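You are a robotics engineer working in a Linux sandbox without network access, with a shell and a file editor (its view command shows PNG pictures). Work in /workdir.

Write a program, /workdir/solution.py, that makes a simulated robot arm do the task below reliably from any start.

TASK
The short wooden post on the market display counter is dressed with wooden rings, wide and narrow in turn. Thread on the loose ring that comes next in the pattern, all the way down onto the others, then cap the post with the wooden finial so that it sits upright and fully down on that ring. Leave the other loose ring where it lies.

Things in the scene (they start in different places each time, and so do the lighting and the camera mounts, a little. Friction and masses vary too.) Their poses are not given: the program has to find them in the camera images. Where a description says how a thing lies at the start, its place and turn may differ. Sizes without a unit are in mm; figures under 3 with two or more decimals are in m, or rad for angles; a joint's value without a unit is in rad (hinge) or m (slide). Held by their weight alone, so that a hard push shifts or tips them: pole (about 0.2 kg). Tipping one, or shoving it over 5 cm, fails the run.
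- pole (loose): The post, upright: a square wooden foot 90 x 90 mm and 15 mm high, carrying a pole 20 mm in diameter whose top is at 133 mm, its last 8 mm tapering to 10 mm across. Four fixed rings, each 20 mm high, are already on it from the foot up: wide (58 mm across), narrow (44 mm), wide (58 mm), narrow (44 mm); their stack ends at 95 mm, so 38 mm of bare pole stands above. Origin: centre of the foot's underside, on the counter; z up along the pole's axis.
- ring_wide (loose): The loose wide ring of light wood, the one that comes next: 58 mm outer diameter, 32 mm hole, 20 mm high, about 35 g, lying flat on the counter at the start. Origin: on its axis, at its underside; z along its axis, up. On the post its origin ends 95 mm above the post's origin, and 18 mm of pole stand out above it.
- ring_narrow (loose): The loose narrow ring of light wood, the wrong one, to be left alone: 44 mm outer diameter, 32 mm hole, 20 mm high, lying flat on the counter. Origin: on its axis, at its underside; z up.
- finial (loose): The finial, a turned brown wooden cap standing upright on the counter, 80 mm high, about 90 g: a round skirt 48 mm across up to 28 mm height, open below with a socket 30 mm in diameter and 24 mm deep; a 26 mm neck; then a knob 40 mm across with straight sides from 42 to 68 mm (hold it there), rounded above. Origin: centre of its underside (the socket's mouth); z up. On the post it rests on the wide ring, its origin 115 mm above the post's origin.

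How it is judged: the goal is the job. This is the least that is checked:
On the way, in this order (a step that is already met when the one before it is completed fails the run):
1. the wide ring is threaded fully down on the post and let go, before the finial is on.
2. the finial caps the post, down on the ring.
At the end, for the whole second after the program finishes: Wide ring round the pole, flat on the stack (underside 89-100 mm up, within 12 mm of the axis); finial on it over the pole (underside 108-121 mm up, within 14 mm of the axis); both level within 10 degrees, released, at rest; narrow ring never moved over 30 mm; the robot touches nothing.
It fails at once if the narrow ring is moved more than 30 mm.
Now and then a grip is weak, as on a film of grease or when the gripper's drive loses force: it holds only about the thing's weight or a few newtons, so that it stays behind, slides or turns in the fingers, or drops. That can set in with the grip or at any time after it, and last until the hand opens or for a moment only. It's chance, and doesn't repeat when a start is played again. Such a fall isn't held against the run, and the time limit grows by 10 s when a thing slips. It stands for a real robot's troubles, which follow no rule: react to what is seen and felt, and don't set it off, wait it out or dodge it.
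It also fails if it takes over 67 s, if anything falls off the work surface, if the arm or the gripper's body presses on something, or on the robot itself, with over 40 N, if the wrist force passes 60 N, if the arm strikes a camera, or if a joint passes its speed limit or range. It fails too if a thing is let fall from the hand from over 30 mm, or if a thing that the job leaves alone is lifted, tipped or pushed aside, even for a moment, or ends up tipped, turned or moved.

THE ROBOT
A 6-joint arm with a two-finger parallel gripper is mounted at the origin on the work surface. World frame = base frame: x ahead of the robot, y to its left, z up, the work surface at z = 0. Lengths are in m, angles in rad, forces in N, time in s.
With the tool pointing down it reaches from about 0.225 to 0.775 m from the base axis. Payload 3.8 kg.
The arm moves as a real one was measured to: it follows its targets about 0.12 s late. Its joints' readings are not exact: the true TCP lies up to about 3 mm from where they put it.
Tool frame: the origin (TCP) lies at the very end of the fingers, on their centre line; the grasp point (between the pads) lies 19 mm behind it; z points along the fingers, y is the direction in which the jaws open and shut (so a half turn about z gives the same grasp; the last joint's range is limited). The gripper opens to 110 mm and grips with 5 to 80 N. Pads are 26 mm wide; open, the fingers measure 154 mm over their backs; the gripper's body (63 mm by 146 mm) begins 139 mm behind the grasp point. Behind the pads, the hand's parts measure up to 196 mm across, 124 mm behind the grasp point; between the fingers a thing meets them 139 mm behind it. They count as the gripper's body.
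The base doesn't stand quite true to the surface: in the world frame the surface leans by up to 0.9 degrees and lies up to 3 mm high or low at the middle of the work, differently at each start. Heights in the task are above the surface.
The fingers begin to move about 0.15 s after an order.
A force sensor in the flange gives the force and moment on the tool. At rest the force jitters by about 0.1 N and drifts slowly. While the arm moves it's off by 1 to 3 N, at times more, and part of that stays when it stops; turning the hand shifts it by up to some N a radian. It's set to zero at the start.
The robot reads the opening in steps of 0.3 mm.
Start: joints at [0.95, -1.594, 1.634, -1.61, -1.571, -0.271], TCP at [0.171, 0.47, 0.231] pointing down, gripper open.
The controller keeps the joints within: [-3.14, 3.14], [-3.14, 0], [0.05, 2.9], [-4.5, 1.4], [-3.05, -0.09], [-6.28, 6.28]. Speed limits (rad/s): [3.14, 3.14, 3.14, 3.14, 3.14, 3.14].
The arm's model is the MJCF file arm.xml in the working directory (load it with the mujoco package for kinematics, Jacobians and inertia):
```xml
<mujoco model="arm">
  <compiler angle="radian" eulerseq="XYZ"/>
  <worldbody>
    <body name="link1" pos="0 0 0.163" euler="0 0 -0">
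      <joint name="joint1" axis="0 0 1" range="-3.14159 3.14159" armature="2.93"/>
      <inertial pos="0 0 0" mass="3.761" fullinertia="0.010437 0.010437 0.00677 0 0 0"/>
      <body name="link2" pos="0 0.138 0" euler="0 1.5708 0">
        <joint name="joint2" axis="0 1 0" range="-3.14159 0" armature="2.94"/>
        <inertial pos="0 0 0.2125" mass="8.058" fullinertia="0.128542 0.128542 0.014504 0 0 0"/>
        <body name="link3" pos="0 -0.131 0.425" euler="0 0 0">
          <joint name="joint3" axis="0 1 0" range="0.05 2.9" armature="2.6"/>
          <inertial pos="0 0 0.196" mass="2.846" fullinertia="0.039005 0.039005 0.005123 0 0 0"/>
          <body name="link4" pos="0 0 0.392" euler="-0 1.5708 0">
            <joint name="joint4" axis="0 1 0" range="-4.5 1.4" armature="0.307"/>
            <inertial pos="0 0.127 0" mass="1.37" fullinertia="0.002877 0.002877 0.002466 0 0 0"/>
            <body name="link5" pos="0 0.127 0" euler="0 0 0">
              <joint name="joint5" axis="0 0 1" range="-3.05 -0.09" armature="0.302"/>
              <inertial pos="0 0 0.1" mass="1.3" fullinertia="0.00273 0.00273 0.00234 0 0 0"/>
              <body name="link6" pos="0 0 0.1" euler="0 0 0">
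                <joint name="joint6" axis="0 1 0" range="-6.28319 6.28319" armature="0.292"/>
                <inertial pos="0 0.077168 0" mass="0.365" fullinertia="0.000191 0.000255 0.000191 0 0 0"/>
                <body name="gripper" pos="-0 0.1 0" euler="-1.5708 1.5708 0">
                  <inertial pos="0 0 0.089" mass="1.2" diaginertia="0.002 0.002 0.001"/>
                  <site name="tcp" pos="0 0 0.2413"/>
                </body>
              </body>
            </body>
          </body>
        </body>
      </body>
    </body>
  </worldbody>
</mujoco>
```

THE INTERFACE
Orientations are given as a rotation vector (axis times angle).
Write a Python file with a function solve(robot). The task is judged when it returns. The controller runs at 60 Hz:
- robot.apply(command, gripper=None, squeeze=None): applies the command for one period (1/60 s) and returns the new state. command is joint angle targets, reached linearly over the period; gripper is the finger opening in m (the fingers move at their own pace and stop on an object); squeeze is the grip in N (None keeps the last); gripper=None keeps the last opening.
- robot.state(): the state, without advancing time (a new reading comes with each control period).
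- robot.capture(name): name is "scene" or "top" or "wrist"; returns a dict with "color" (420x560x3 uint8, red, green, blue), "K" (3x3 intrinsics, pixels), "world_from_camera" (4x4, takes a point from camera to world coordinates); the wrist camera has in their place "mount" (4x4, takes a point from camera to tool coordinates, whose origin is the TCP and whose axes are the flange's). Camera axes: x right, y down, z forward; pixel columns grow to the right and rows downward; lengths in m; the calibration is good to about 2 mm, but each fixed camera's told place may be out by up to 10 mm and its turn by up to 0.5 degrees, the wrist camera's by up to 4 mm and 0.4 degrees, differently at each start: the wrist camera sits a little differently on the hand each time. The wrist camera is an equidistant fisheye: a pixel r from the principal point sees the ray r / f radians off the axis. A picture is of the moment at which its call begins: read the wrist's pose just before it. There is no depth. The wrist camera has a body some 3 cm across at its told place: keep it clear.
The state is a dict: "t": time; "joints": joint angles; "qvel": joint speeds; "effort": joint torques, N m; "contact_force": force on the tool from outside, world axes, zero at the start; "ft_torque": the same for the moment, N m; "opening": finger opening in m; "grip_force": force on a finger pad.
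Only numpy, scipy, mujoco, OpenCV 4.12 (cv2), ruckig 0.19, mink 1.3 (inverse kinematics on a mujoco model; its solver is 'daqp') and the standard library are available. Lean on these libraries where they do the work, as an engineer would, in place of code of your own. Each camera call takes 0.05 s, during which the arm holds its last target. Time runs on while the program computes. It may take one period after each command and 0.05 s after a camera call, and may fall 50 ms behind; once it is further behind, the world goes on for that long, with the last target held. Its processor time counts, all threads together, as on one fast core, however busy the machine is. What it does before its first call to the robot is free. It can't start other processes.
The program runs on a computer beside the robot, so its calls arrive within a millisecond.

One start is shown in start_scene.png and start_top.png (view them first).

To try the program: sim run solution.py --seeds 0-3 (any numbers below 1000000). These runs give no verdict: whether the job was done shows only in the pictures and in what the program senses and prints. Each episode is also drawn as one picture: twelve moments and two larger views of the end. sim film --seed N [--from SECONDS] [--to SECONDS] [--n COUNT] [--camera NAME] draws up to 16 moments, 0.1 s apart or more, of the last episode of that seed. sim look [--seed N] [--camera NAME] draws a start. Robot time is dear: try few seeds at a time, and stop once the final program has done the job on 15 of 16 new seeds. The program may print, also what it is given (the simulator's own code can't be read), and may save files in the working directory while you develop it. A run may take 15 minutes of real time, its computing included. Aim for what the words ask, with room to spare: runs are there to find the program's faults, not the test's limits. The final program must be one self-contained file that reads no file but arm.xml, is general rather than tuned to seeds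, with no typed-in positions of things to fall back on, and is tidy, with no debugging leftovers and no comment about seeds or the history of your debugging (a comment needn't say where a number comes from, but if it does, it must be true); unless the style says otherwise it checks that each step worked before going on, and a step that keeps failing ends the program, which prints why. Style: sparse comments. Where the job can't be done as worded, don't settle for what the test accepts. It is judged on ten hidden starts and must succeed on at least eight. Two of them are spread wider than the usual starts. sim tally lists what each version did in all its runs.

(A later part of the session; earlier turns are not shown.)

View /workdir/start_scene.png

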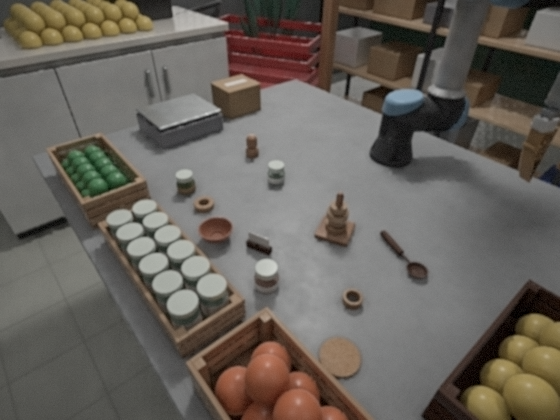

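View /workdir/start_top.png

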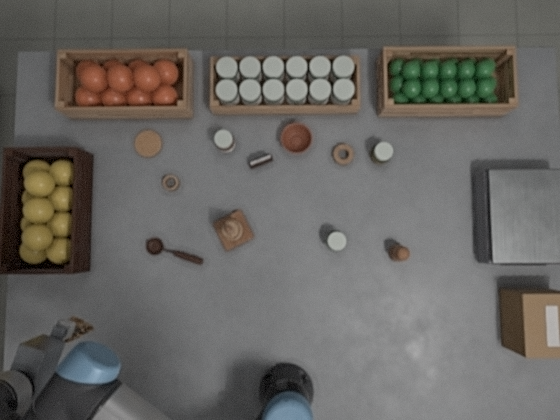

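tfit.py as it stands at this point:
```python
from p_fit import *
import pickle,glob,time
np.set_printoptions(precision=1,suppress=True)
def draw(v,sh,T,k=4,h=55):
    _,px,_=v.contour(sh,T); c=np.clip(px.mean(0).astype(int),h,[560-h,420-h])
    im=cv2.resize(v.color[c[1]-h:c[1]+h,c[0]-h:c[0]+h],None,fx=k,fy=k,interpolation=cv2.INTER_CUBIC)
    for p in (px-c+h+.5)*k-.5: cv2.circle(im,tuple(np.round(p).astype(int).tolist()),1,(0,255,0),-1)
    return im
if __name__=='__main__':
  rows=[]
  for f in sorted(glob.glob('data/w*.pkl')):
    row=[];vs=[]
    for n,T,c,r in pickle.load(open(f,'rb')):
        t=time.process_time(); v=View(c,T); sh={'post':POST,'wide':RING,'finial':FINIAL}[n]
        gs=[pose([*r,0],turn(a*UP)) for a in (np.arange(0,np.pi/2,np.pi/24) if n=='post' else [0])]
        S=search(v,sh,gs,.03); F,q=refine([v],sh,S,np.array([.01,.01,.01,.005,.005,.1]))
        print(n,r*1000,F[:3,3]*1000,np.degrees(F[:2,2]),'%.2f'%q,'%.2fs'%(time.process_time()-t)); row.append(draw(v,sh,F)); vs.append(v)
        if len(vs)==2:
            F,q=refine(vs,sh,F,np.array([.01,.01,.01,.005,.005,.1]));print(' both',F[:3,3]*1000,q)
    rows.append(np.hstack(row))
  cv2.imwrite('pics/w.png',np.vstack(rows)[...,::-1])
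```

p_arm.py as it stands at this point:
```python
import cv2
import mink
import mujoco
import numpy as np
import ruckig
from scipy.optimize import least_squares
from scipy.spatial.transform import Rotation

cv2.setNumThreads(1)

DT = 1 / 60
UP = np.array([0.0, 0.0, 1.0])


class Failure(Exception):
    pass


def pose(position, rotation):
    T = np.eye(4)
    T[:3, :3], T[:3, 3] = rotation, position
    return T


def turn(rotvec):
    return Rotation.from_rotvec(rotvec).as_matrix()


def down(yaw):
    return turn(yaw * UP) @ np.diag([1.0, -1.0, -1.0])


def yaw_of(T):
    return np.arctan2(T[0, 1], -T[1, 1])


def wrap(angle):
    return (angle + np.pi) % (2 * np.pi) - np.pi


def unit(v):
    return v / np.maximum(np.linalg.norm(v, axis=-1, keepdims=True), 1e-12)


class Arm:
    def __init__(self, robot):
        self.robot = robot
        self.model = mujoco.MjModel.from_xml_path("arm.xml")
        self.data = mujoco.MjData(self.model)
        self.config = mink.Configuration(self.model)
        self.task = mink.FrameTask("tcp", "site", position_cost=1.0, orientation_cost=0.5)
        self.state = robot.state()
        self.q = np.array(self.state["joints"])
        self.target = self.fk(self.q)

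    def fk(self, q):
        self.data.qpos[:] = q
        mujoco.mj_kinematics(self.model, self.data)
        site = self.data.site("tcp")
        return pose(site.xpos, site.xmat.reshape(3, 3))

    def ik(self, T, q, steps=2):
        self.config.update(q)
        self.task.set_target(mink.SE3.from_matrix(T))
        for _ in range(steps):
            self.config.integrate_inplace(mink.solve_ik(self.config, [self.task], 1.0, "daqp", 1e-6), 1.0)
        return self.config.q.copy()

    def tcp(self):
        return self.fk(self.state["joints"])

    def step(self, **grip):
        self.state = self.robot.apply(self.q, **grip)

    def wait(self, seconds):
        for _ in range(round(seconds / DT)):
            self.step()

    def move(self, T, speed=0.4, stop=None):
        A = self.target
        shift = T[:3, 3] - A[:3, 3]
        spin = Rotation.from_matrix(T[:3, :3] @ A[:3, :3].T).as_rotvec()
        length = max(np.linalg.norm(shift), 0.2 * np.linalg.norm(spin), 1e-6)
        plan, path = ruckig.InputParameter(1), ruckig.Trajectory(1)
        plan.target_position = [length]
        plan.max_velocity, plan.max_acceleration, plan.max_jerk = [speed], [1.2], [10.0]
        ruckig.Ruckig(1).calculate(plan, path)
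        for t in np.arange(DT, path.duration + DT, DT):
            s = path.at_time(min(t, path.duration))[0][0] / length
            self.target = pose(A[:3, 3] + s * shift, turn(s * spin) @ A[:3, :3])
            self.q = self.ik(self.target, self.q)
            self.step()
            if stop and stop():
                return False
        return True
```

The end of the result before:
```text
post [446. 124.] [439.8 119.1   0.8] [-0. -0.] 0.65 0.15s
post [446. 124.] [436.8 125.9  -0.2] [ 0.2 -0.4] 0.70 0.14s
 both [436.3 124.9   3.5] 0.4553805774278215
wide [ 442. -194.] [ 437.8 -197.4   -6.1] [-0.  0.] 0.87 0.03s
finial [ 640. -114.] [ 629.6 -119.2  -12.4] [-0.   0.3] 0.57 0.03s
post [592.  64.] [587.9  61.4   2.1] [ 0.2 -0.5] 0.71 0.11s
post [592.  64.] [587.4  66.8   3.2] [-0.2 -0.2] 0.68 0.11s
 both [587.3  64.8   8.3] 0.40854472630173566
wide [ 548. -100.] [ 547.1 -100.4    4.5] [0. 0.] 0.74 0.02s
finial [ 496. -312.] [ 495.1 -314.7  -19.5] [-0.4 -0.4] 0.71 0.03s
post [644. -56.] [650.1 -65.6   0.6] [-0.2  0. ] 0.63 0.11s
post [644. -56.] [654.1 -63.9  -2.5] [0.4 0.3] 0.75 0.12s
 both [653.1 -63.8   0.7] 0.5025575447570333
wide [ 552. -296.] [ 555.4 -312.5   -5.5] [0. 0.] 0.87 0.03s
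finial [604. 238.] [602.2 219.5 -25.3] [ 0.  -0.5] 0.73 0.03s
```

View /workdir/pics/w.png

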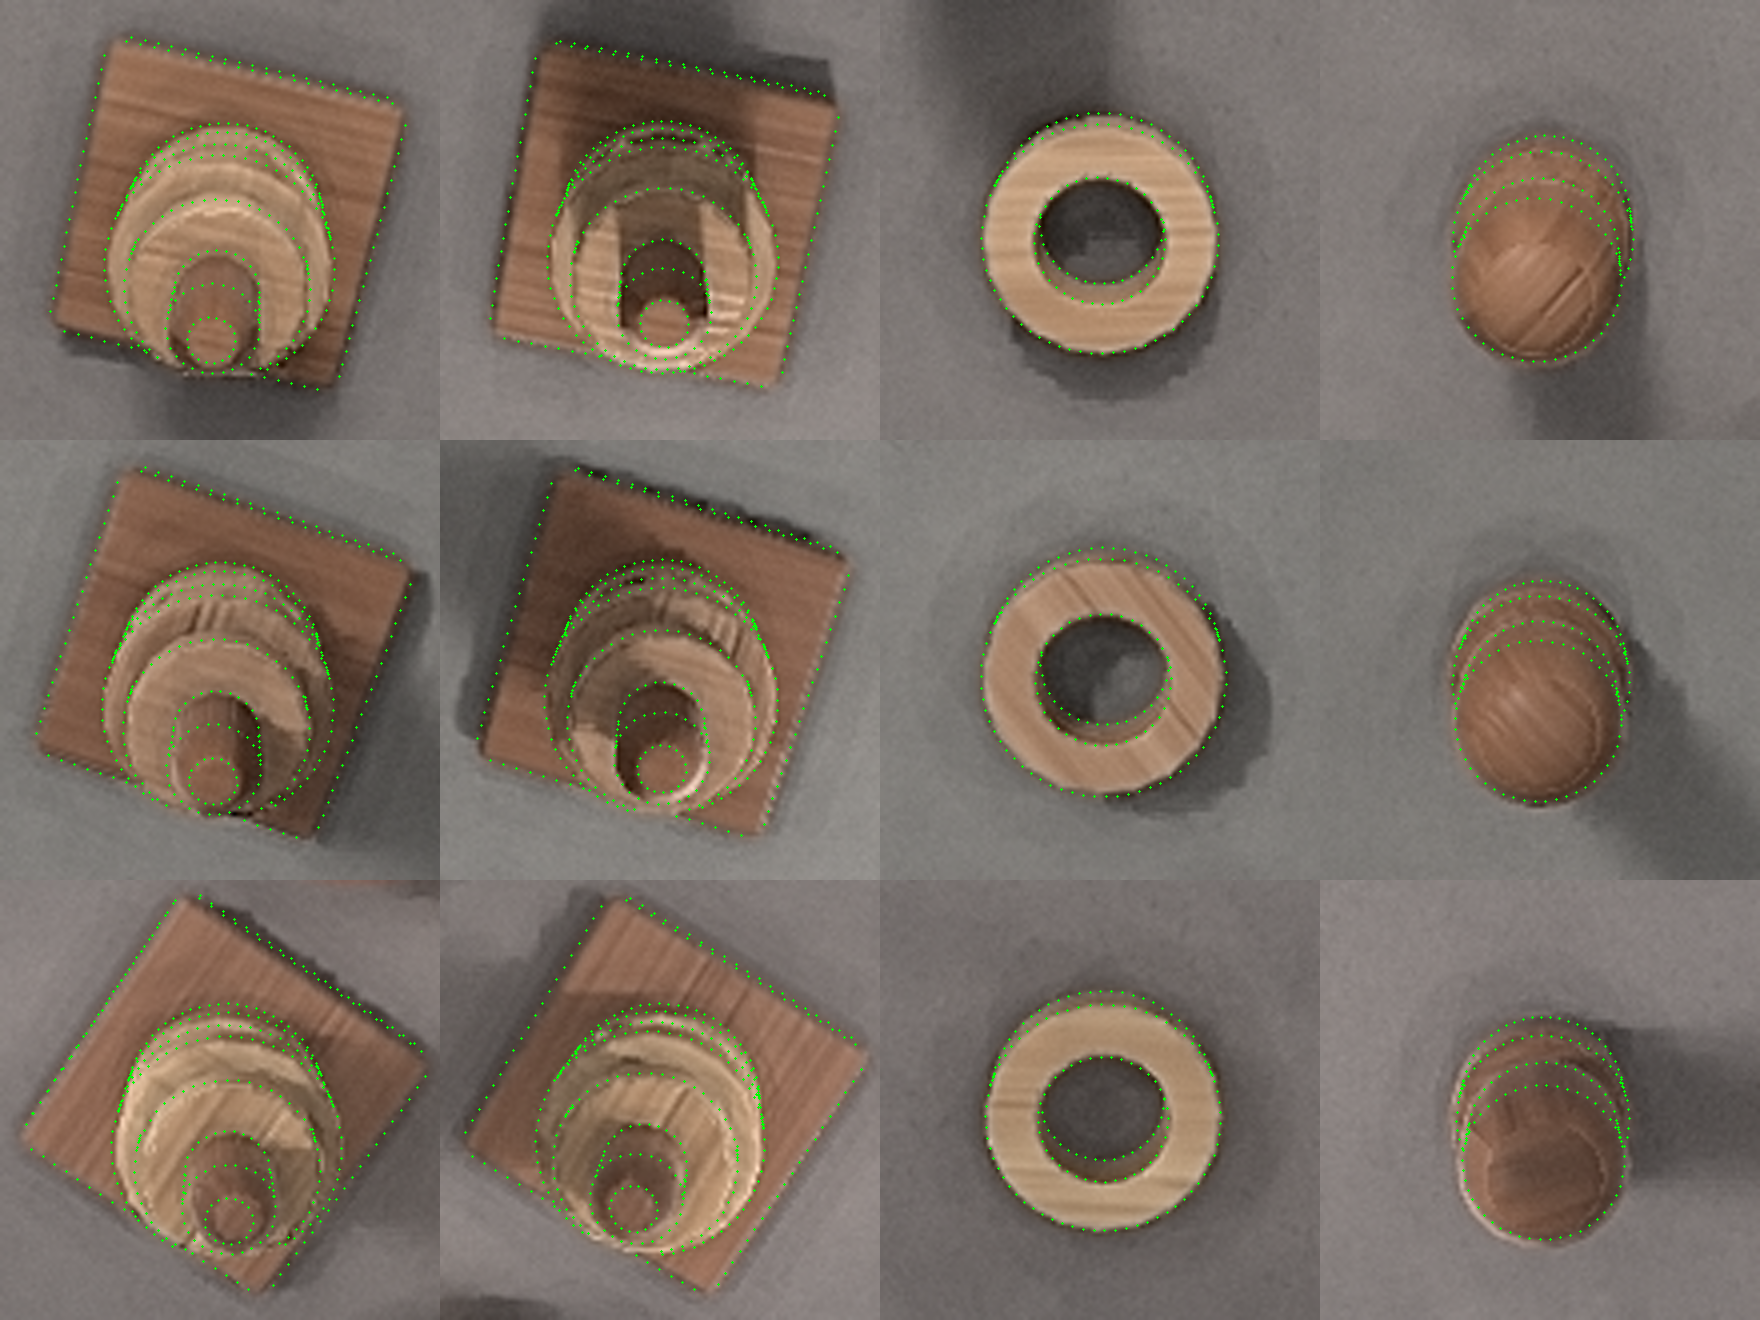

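```bash
cd /workdir; python - <<'E'
s=open('p_arm.py').read()
s=s[:s.index('    def move(self')]+'''    def route(self, A, B, q):
        """Joint angles along the straight way from A to B and its length, or None if out of reach."""
        shift = B[:3, 3] - A[:3, 3]
        spin = Rotation.from_matrix(B[:3, :3] @ A[:3, :3].T).as_rotvec()
        length = max(np.linalg.norm(shift), 0.2 * np.linalg.norm(spin), 1e-6)
        joints = [q]
        for s in np.linspace(0, 1, int(length / 0.025) + 3)[1:]:
            T = pose(A[:3, 3] + s * shift, turn(s * spin) @ A[:3, :3])
            joints.append(self.ik(T, joints[-1]))
            if np.abs(self.fk(joints[-1]) - T).max() > 1e-3:
                return None
        return np.array(joints), length

    def move(self, T, speed=0.45, stop=None):
        """Move straight to T; False if stop() ended the move early."""
        route = self.route(self.fk(self.q), T, self.q)
        if route is None:
            raise Failure(f"cannot reach {T[:3, 3].round(3)}")
        joints, length = route
        knots = np.linspace(0, length, len(joints))
        curve = CubicSpline(knots, joints)
        plan, timing = ruckig.InputParameter(1), ruckig.Trajectory(1)
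        plan.target_position = [length]
        plan.max_velocity = [min(speed, 2.0 / max(np.abs(curve(knots, 1)).max(), 1e-6))]
        plan.max_acceleration, plan.max_jerk = [1.2], [10.0]
        ruckig.Ruckig(1).calculate(plan, timing)
        for t in np.arange(DT, timing.duration + DT, DT):
            self.q = curve(timing.at_time(min(t, timing.duration))[0][0])
            self.step()
            if stop and stop():
                return False
        return True

    def press(self, T, speed, limit=4.0):
        """Move to T until something pushes back; True if it did."""
        self.wait(0.2)
        recent = deque([self.state["contact_force"][2]], maxlen=30)

        def pushed():
            recent.append(self.state["contact_force"][2])
            return recent[-1] - min(recent) > limit

        touched = not self.move(T, speed, pushed)
        for _ in range(0 if touched else 12):
            self.step()
            if touched := pushed():
                break
        if touched:
            self.q = np.array(self.state["joints"])
            self.step()
        return touched

    def grip(self, opening):
        self.step(gripper=opening, squeeze=SQUEEZE)
        recent = deque(maxlen=6)
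        for k in range(150):
            self.step()
            recent.append(self.state["opening"])
            if k > 18 and np.ptp(recent) < 4e-4:
                break

    def view(self):
        self.wait(0.3)
        tcp = self.tcp()
        return View(self.robot.capture("wrist"), tcp)
'''
s=s.replace("        self.target = self.fk(self.q)\n","").replace("steps=2","steps=3").replace("import cv2","from collections import deque\n\nimport cv2").replace("from scipy.optimize","from scipy.interpolate import CubicSpline\nfrom scipy.optimize").replace("DT = 1 / 60","DT = 1 / 60\nSQUEEZE = 35.0")
open('p_arm.py','w').write(s)
E
cat > tail2.py <<'E'
def solve(robot):
    import pickle
    np.set_printoptions(precision=1,suppress=True)
    trace=[]; log=[]
    class R:
        def state(s): return robot.state()
        def capture(s,n):
            c=robot.capture(n); log.append((n,a.tcp(),c,a.state)); return c
        def apply(s,q,**k):
            st=robot.apply(q,**k); trace.append((q.copy(),st)); return st
    a=Arm(R()); top=a.robot.capture('top'); r=rough(top)
    k='%06d'%(abs(top['world_from_camera'][0,3])*1e6); print(k)
    Rt=down(-np.pi) ; sl=np.array([.01,.01,.01,.005,.005,.1]); fits=[]
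    def go(p,**k): a.move(pose(p,Rt),**k)
    def look(sh,xy,z,z0=0):
        go(np.r_[xy,.2]+.08*Rt[:,0]); go(np.r_[xy,z]+.08*Rt[:,0]); v1=a.view(); go([*xy,z]); v2=a.view()
        gs=[pose([*xy,z0],turn(t*UP)) for t in (np.arange(0,np.pi/2,np.pi/24) if sh.foot is not None else [0])]
        S=search(v1,sh,gs,.03); F1,q1=refine([v1],sh,S,sl); F2,q2=refine([v2],sh,search(v2,sh,[F1],.009),sl);F,q=refine([v1,v2],sh,F2,sl)
        print('%.1f'%a.state['t'],F1[:3,3]*1e3,F2[:3,3]*1e3,F[:3,3]*1e3,'%.2f %.2f %.2f'%(q1,q2,q)); fits.append(F); return F
    try:
        P=look(POST,r['post'],.17)
        for sh,n,z,h,op,seat in ((RING,'wide',.1,.003,.08,.095),(FINIAL,'finial',.13,.036,.07,.115)):
            F=look(sh,r[n],z); p=F[:3,3]
            a.step(gripper=op)
            go(p+(h+.012)*UP,speed=.25)
            if sh is RING:
                print('touch',a.press(pose(p-.012*UP,Rt),.012),(a.tcp()[:3,3]-p)*1e3); a.wait(.2); go(a.tcp()[:3,3]+h*UP)
            else: go(p+h*UP)
            a.grip(0); print('grip',a.state['opening']*1e3,a.state['grip_force'])
            H=np.linalg.inv(a.tcp())@F; a.view()
            go([*p[:2],.155+h]); a.view(); go([*P[:2,3],.155+h]); v=a.view()
            G,q=refine([v],sh,search(v,sh,[v.tcp@H],.008),np.array([.005,.005,.003,.02,.02,.02])); H2=np.linalg.inv(v.tcp)@G
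            print('held',H[:3,3]*1e3,H2[:3,3]*1e3,np.degrees(H2[:2,2]),q,a.state['opening']*1e3,a.state['grip_force'])
            s=place(P,.115*UP); s[2]=P[2,3]+seat; t=s-Rt@H2[:3,3]
            go([*t[:2],.155+h]);go(t+.01*UP,speed=.08); print('seat',a.press(pose(t-.012*UP,Rt),.012),(a.tcp()[:3,3]-t)*1e3)
            a.view(); a.grip(.11); go([*t[:2],.23]); a.view()
    finally: pickle.dump((log,trace,fits),open(f'data/r{k}.pkl','wb'))
E
(cat p_arm.py; sed 1d p_fit.py; sed -e '1d' -e '/__main__/,$d' p_top.py; cat tail2.py) > t2.py; sim run t2.py --seeds 0,1,7
```

```text
seed 0: ran (30.63 s, 0.25 s of it while the program computed)
  peaks (forces smoothed over 0.04 s; joint_speed as a share of its limit): {'wrist_N': 6.43, 'joint_speed': 0.34}
  printed:
    425875
    3.6 [584.3  62.2   0.5] [584.8  63.2   1.6] [584.6  62.9   0.6] 0.77 0.77 0.76
    6.8 [542.7 -99.6   0.3] [542.4 -99.1   0.1] [542.8 -99.4   1.6] 0.86 0.90 0.86
    touch True [ 0.1 -0.  -1.6]
    grip 54.119 35.352744757110486
    held [0.1 0.  1.7] [ 1.  -2.   4.6] [-0.9 -1.4] 0.7055214723926381 54.119 35.35243774851551
    seat True [ 0.  -0.  -0.8]
    20.4 [ 492.2 -309.9  -27. ] [ 489.2 -308.8  -16.2] [ 491.2 -308.7   -8.9] 0.84 0.66 0.69
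    grip 37.076 35.06200243679814
    held [ 0.   0.  36.1] [ 0.2 -1.8 32.9] [-1.4 -0.4] 0.6710526315789473 37.076 35.03490382595828
    seat True [ 0.1 -0.  -3.6]
seed 1: ran (31.65 s, 0.28 s of it while the program computed)
  peaks (forces smoothed over 0.04 s; joint_speed as a share of its limit): {'wrist_N': 6.42, 'joint_speed': 0.35}
  printed:
    434472
    3.9 [648.8 -63.9  -2.3] [650.  -63.6  -2. ] [649.1 -64.   -3.9] 0.76 0.58 0.66
    7.3 [ 555.7 -308.5   -4.3] [ 554.9 -307.7   -2.9] [ 555.4 -308.    -0.7] 0.95 0.89 0.90
    touch True [ 0.1 -0.1 -1.5]
    grip 55.016000000000005 34.999829524895176
    held [0.1 0.1 1.7] [1.2 1.7 5.4] [-1.1  0. ] 0.7423312883435583 55.016000000000005 34.99967436189763
    seat True [ 0.   0.  -2.2]
    21.2 [602.5 227.2 -14.3] [599.4 228.  -20.1] [601.  228.1 -14.6] 0.72 0.79 0.69
    grip 40.065999999999995 31.430897877898474
    held [ 0.  0. 36.] [-0.3  1.5 30.9] [-2.3 -0. ] 0.8278145695364238 40.065999999999995 31.223368832411325
    seat True [-0.  -0.  -6.2]
seed 7: ran (32.68 s, 0.28 s of it while the program computed)
  peaks (forces smoothed over 0.04 s; joint_speed as a share of its limit): {'wrist_N': 7.82, 'joint_speed': 0.47}
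  printed:
    395561
    4.1 [ 493.1 -212.9   -3.9] [ 492.8 -212.    -3.1] [ 493.  -212.3   -3.6] 0.89 0.71 0.72
    7.8 [453.7 208.7  -0.1] [453.9 209.2   4.5] [453.8 209.1   4.4] 0.84 0.84 0.83
    touch True [ 0.1  0.  -2.8]
    grip 55.016000000000005 34.99771171307657
    held [ 0.2 -0.1  0.5] [ 0.4 -0.2  3.9] [ 1.7 -2.8] 0.7055214723926381 55.016000000000005 34.997407718910836
    seat True [ 0.1 -0.1 -0.5]
    22.1 [596.9 187.1 -37.1] [590.6 188.  -21.8] [592.3 188.2  -9.4] 0.73 0.68 0.65
    grip 40.364999999999995 31.387453621755412
    held [ 0.  -0.  36.1] [-1.2 -0.3 29.8] [-1.7  0.2] 0.7763157894736842 40.065999999999995 30.961718765320256
    seat True [ 0. -0. -5.]
seed 0 drawn, picture: /workdir/pics/film_28_0.png
seed 1 drawn, picture: /workdir/pics/film_28_1.png
seed 7 drawn, picture: /workdir/pics/film_28_7.png
3 run
```

```bash
cd /workdir; cat > showr.py <<'E'
import pickle,glob,cv2,numpy as np
L=[pickle.load(open(f,'rb'))[0] for f in sorted(glob.glob('data/r*.pkl'))]
z=lambda im,x=280,y=225:cv2.resize(im[y-75:y+75,x-75:x+75],None,fx=2,fy=2,interpolation=cv2.INTER_CUBIC)
rows=[]
for l in L: rows+=[np.hstack([z(l[i][2]['color']) for i in I]) for I in ((4,5,6,7,8,9),(11,12,13,14,15,16))]
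cv2.imwrite('pics/w.png',np.vstack(rows)[...,::-1])
E
python showr.py
```

View /workdir/pics/w.png

View /workdir/pics/film_28_0.png

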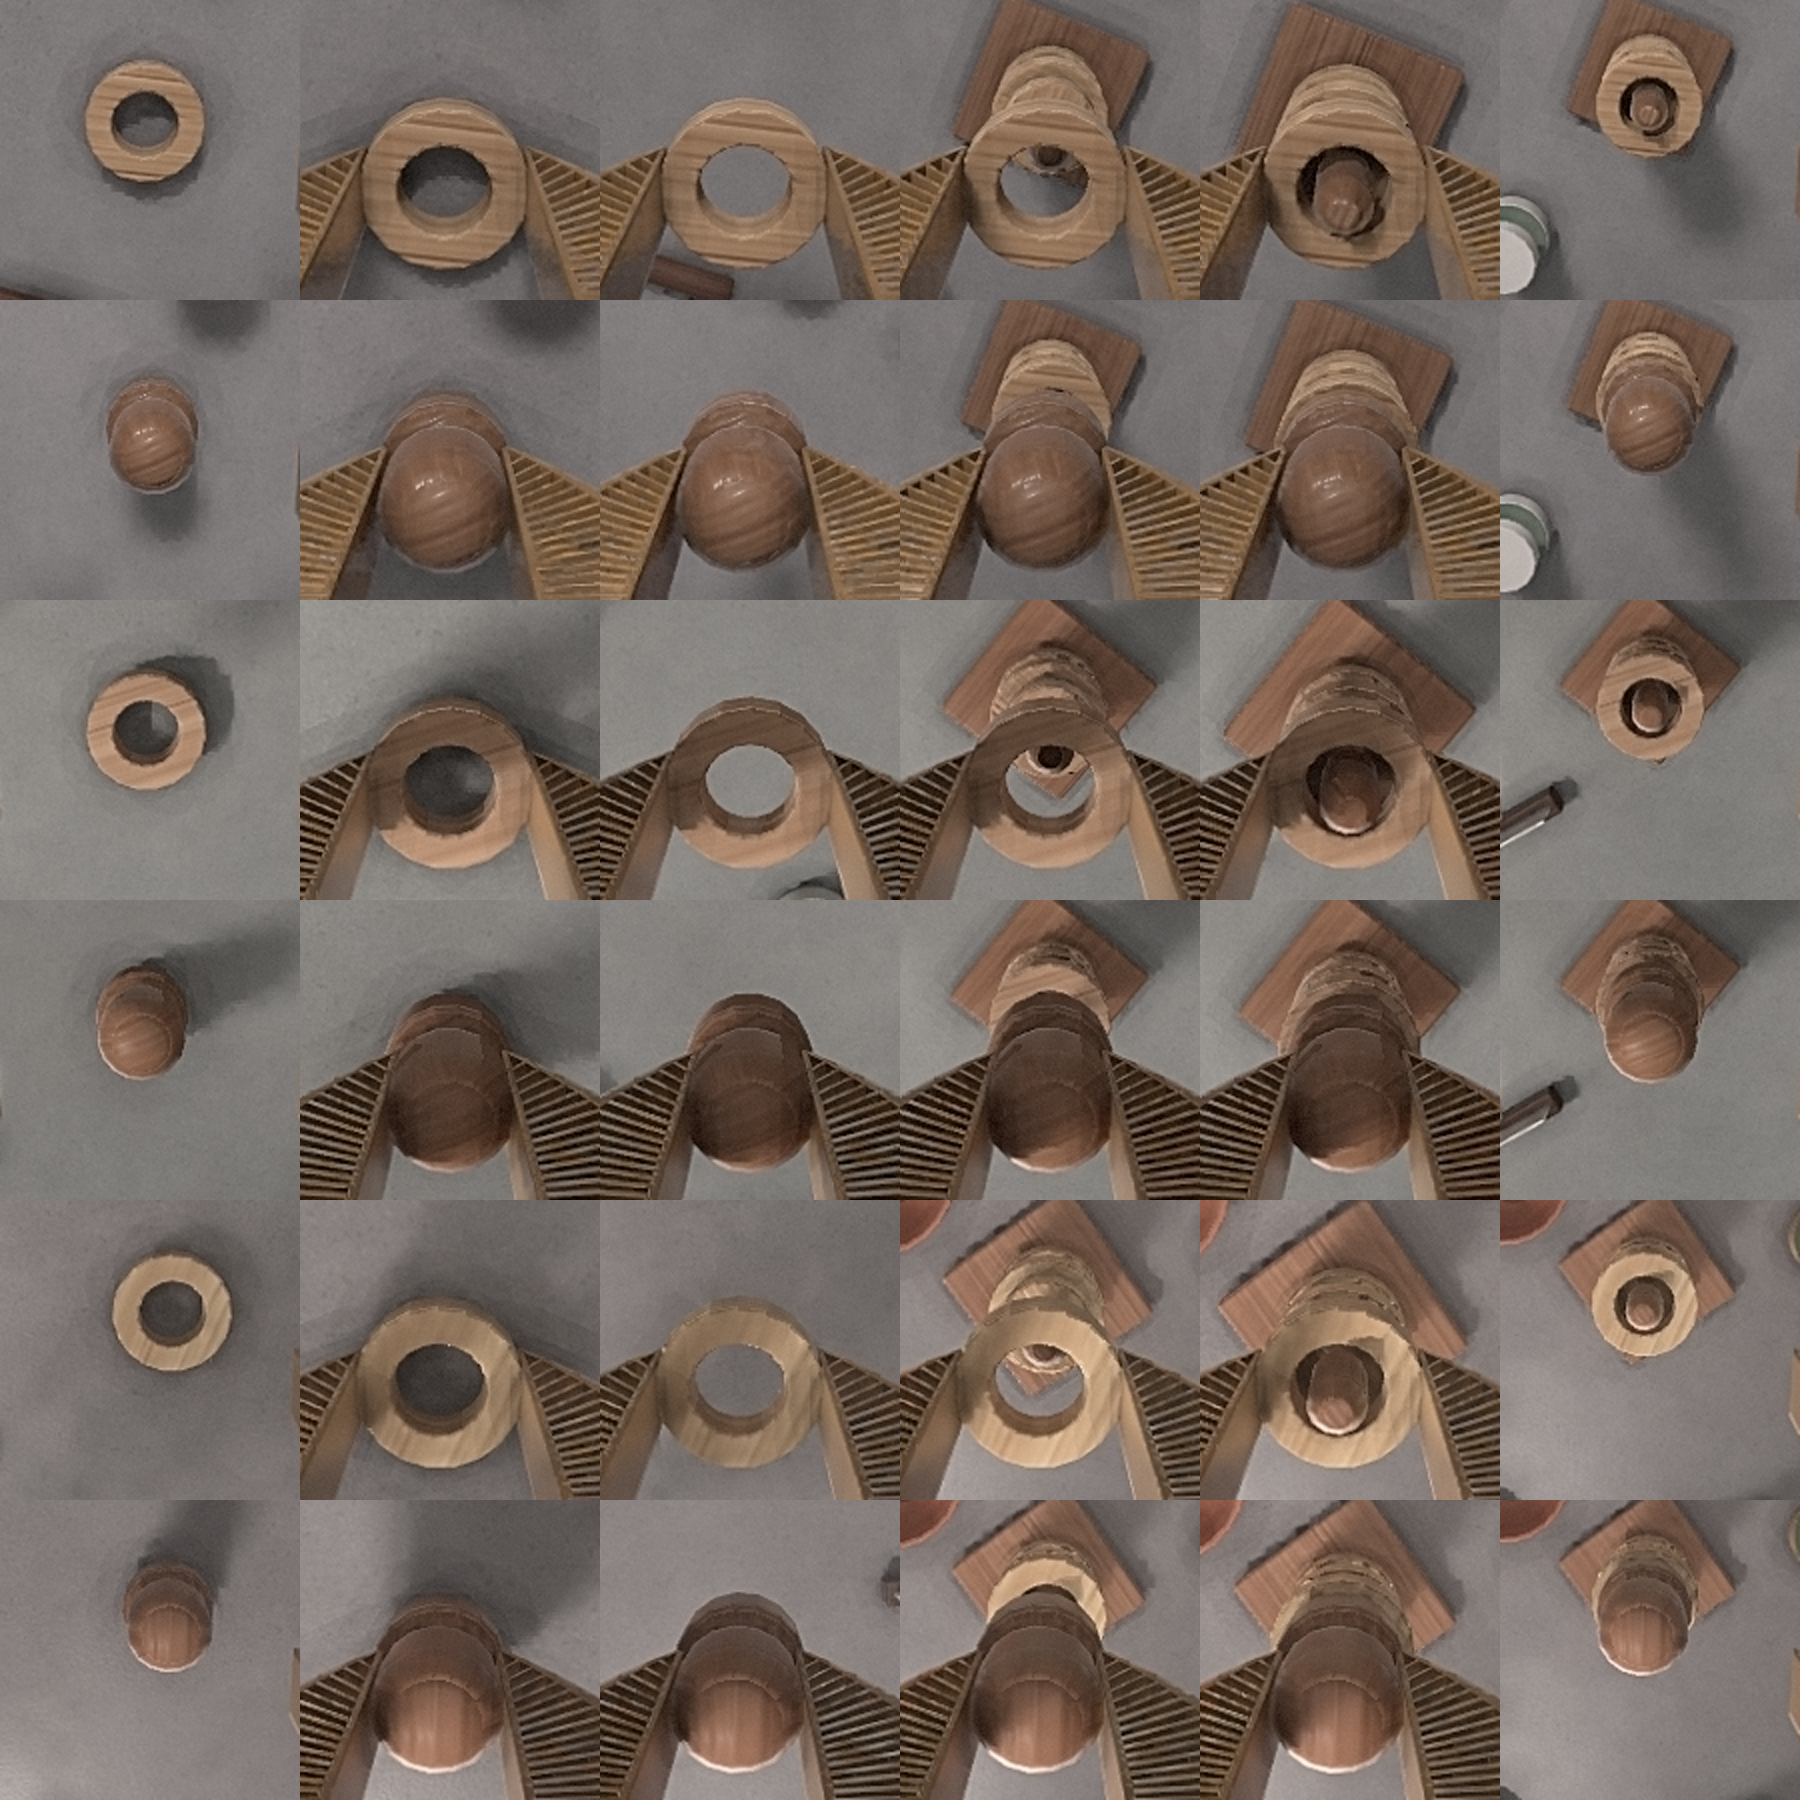

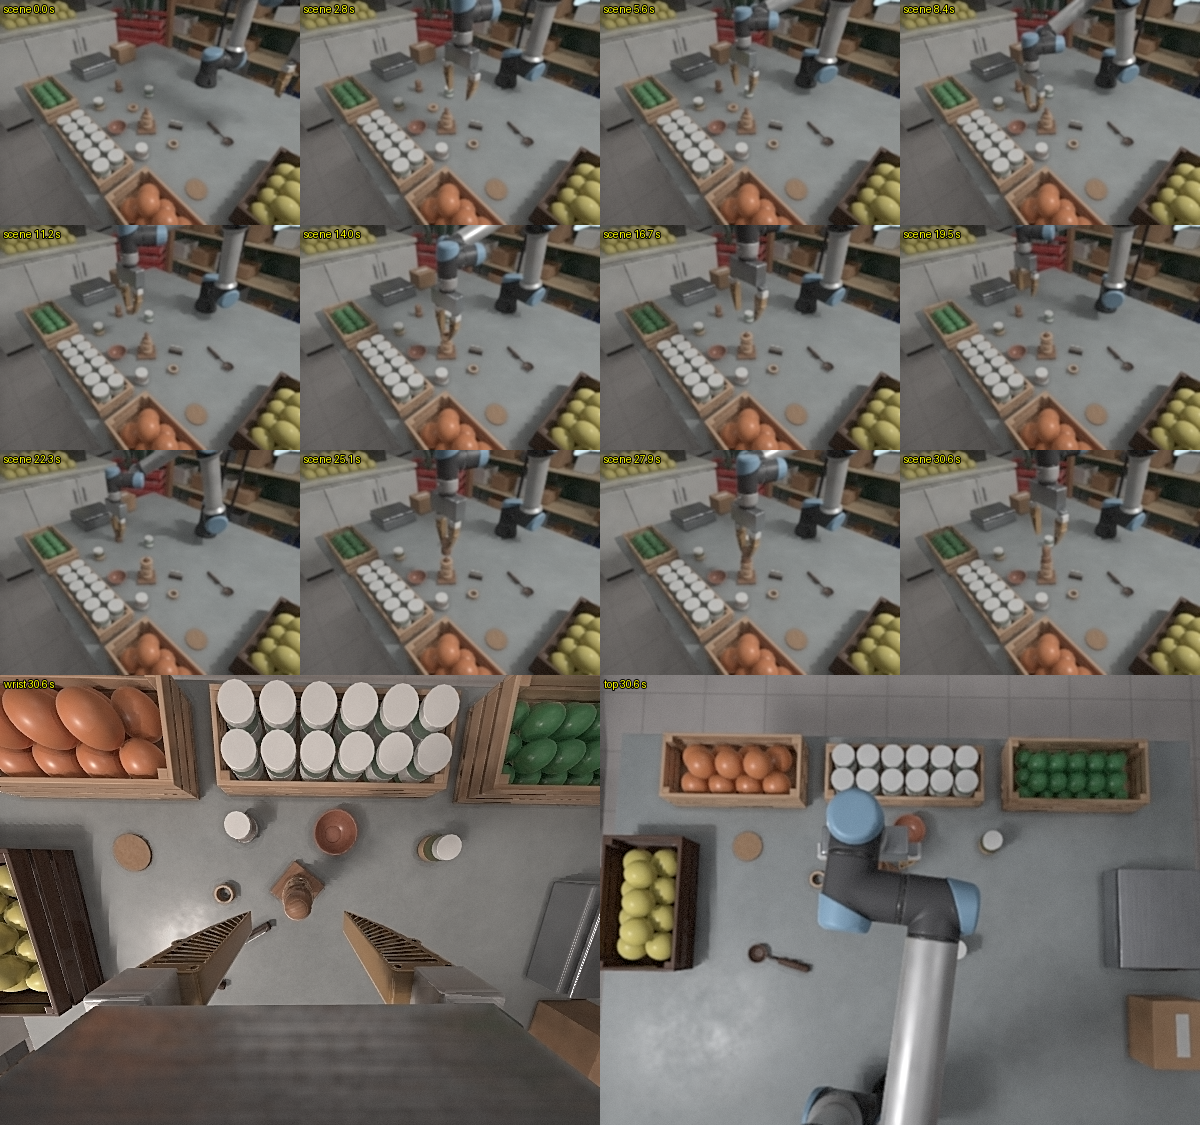

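```bash
cd /workdir; cat > tfin.py <<'E'
from tfit import *
rows=[]
for f in sorted(glob.glob('data/r*.pkl')):
    log,tr,fits=pickle.load(open(f,'rb')); F=fits[2]; sl=np.array([.01,.01,.01,.005,.005,.1])
    vs=[View(log[i][2],log[i][1]) for i in (1,2,3,4,9,10,11,12)]
    vs=[v for v in vs if (lambda p:30<p[0]<530 and 30<p[1]<250)(v.project(F[:3,3]))]
    G,q=refine(vs,FINIAL,F,sl); G,q=refine(vs,FINIAL,G,sl); print(F[:3,3]*1e3,G[:3,3]*1e3,q,len(vs))
    rows.append(np.hstack([draw(v,FINIAL,G,4,50) for v in (vs+vs)[:2]+vs[-3:]]))
cv2.imwrite('pics/w.png',np.vstack(rows)[...,::-1])
E
python tfin.py
```

View /workdir/pics/w.png

```text
[592.3 188.2  -9.4] [593.7 188.6  -5. ] 0.45714285714285713 5
[ 491.2 -308.7   -8.9] [ 490.3 -310.4   -6.1] 0.40165876777251186 6
[601.  228.1 -14.6] [603.7 229.3  -2.4] 0.5081585081585082 6
```

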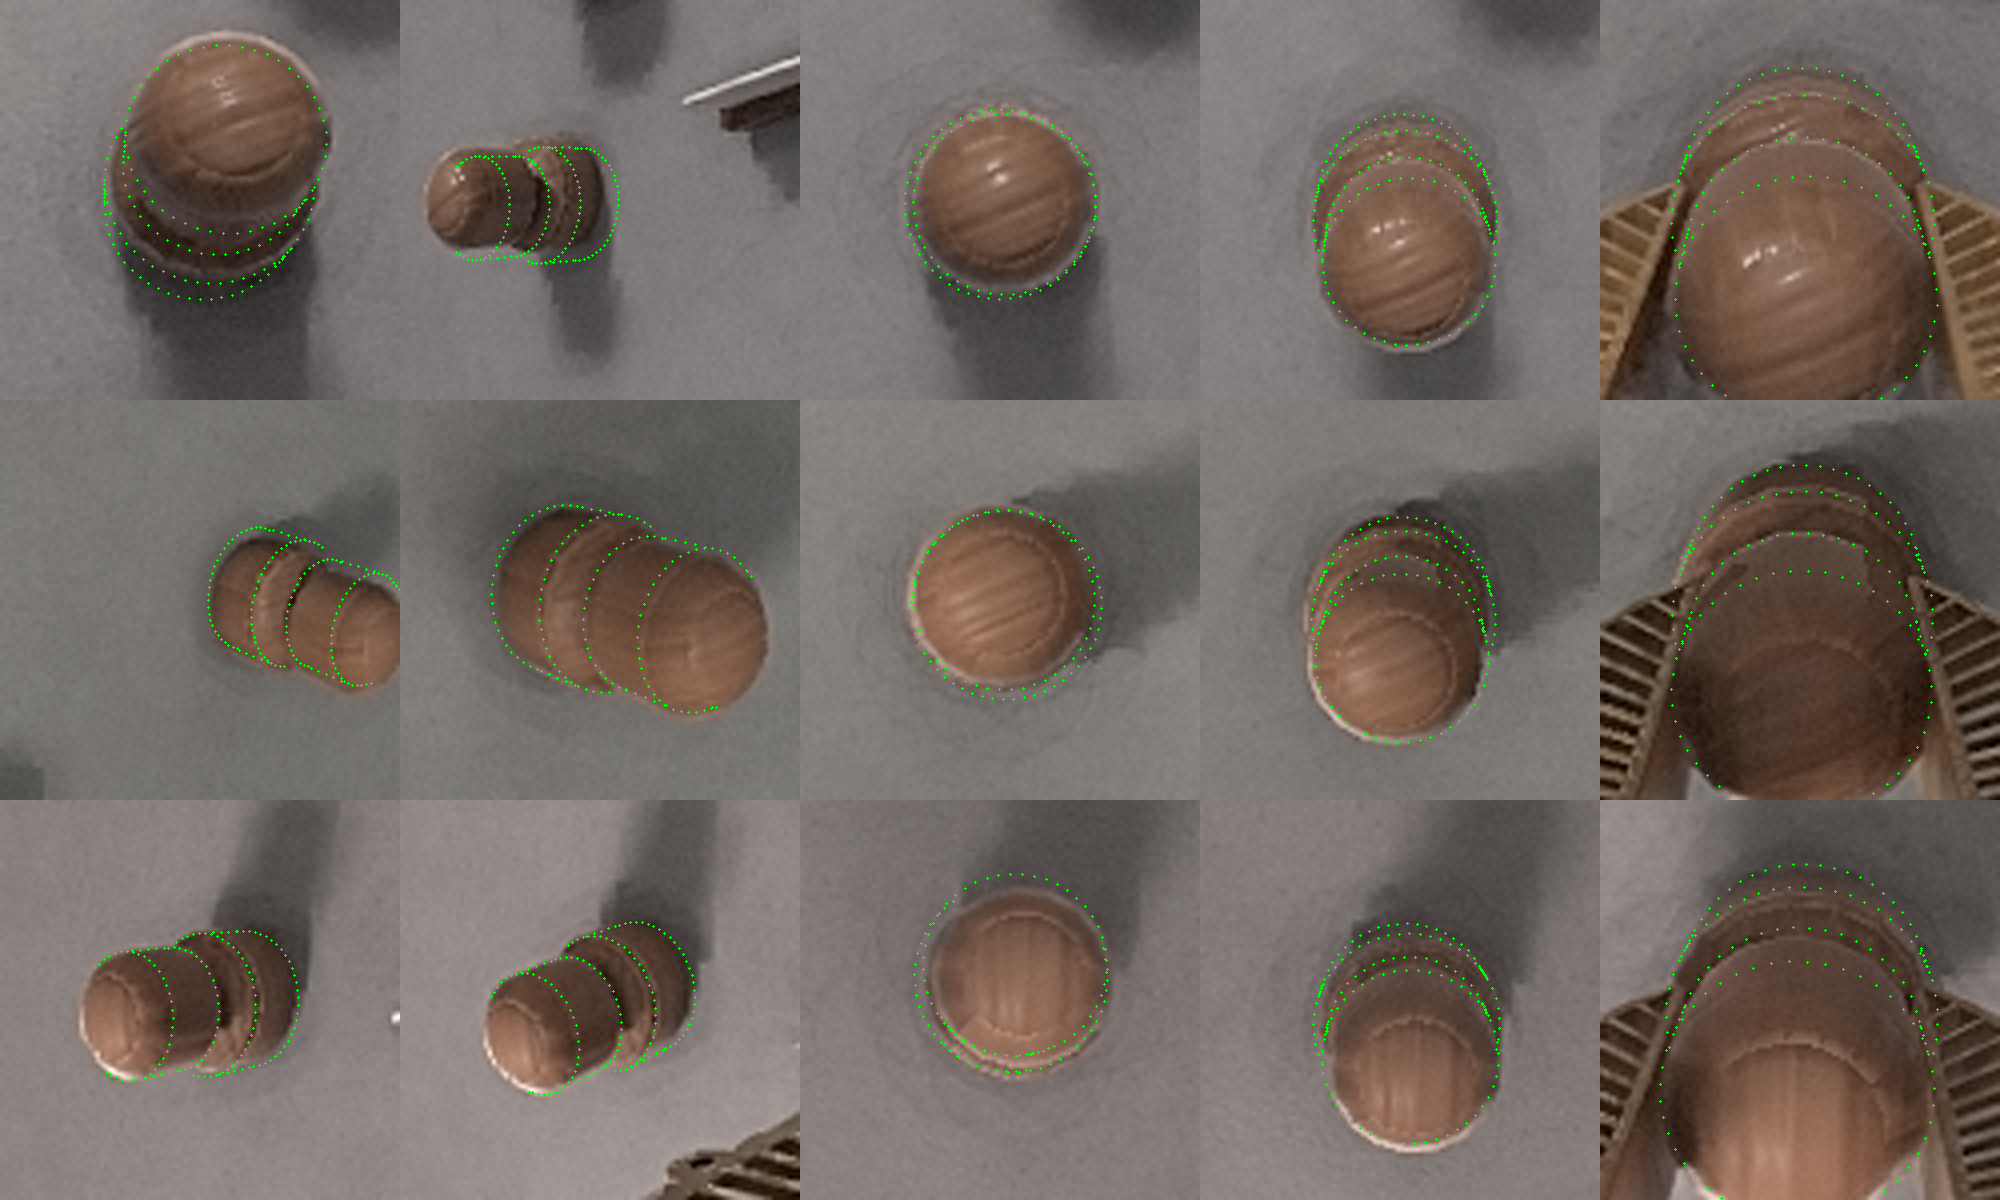

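```bash
cd /workdir; cat > plot.py <<'E'
import pickle,glob,cv2,numpy as np,sys
from p_arm import *
class Fake:
    def state(s): return {'joints':np.zeros(6)}
A=Arm(Fake())
def plot(f,t0=0,t1=99):
    tr=pickle.load(open(f,'rb'))[1]; tr=[x for x in tr if t0<=x[1]['t']<=t1]
    t=np.array([s['t'] for q,s in tr]); im=np.full((420,1900,3),255,'u1'); X=(t-t[0])/(t[-1]-t[0])*1880+10
    for v in range(0,420,50): cv2.line(im,(0,410-v),(1900,410-v),(220,220,220))
    for s in range(int(t[0])+1,int(t[-1])+1):
        x=int(np.interp(s,t,X)); cv2.line(im,(x,0),(x,420),(235,235,235)); cv2.putText(im,str(s),(x,12),0,.4,(0,0,0))
    for y,c in (([200+10*s['contact_force'][2] for q,s in tr],(0,0,255)),([1000*A.fk(s['joints'])[2,3] for q,s in tr],(0,0,0)),([2000*s['opening'] for q,s in tr],(255,0,0)),([10*s['grip_force'] for q,s in tr],(0,160,0))):
        cv2.polylines(im,[np.c_[X,410-np.array(y)].astype('i4')],False,c)
    return im
if __name__=='__main__': cv2.imwrite('pics/w.png',np.vstack([plot(f) for f in sys.argv[1:]]))
E
python plot.py data/r*.pkl
```

View /workdir/pics/w.png

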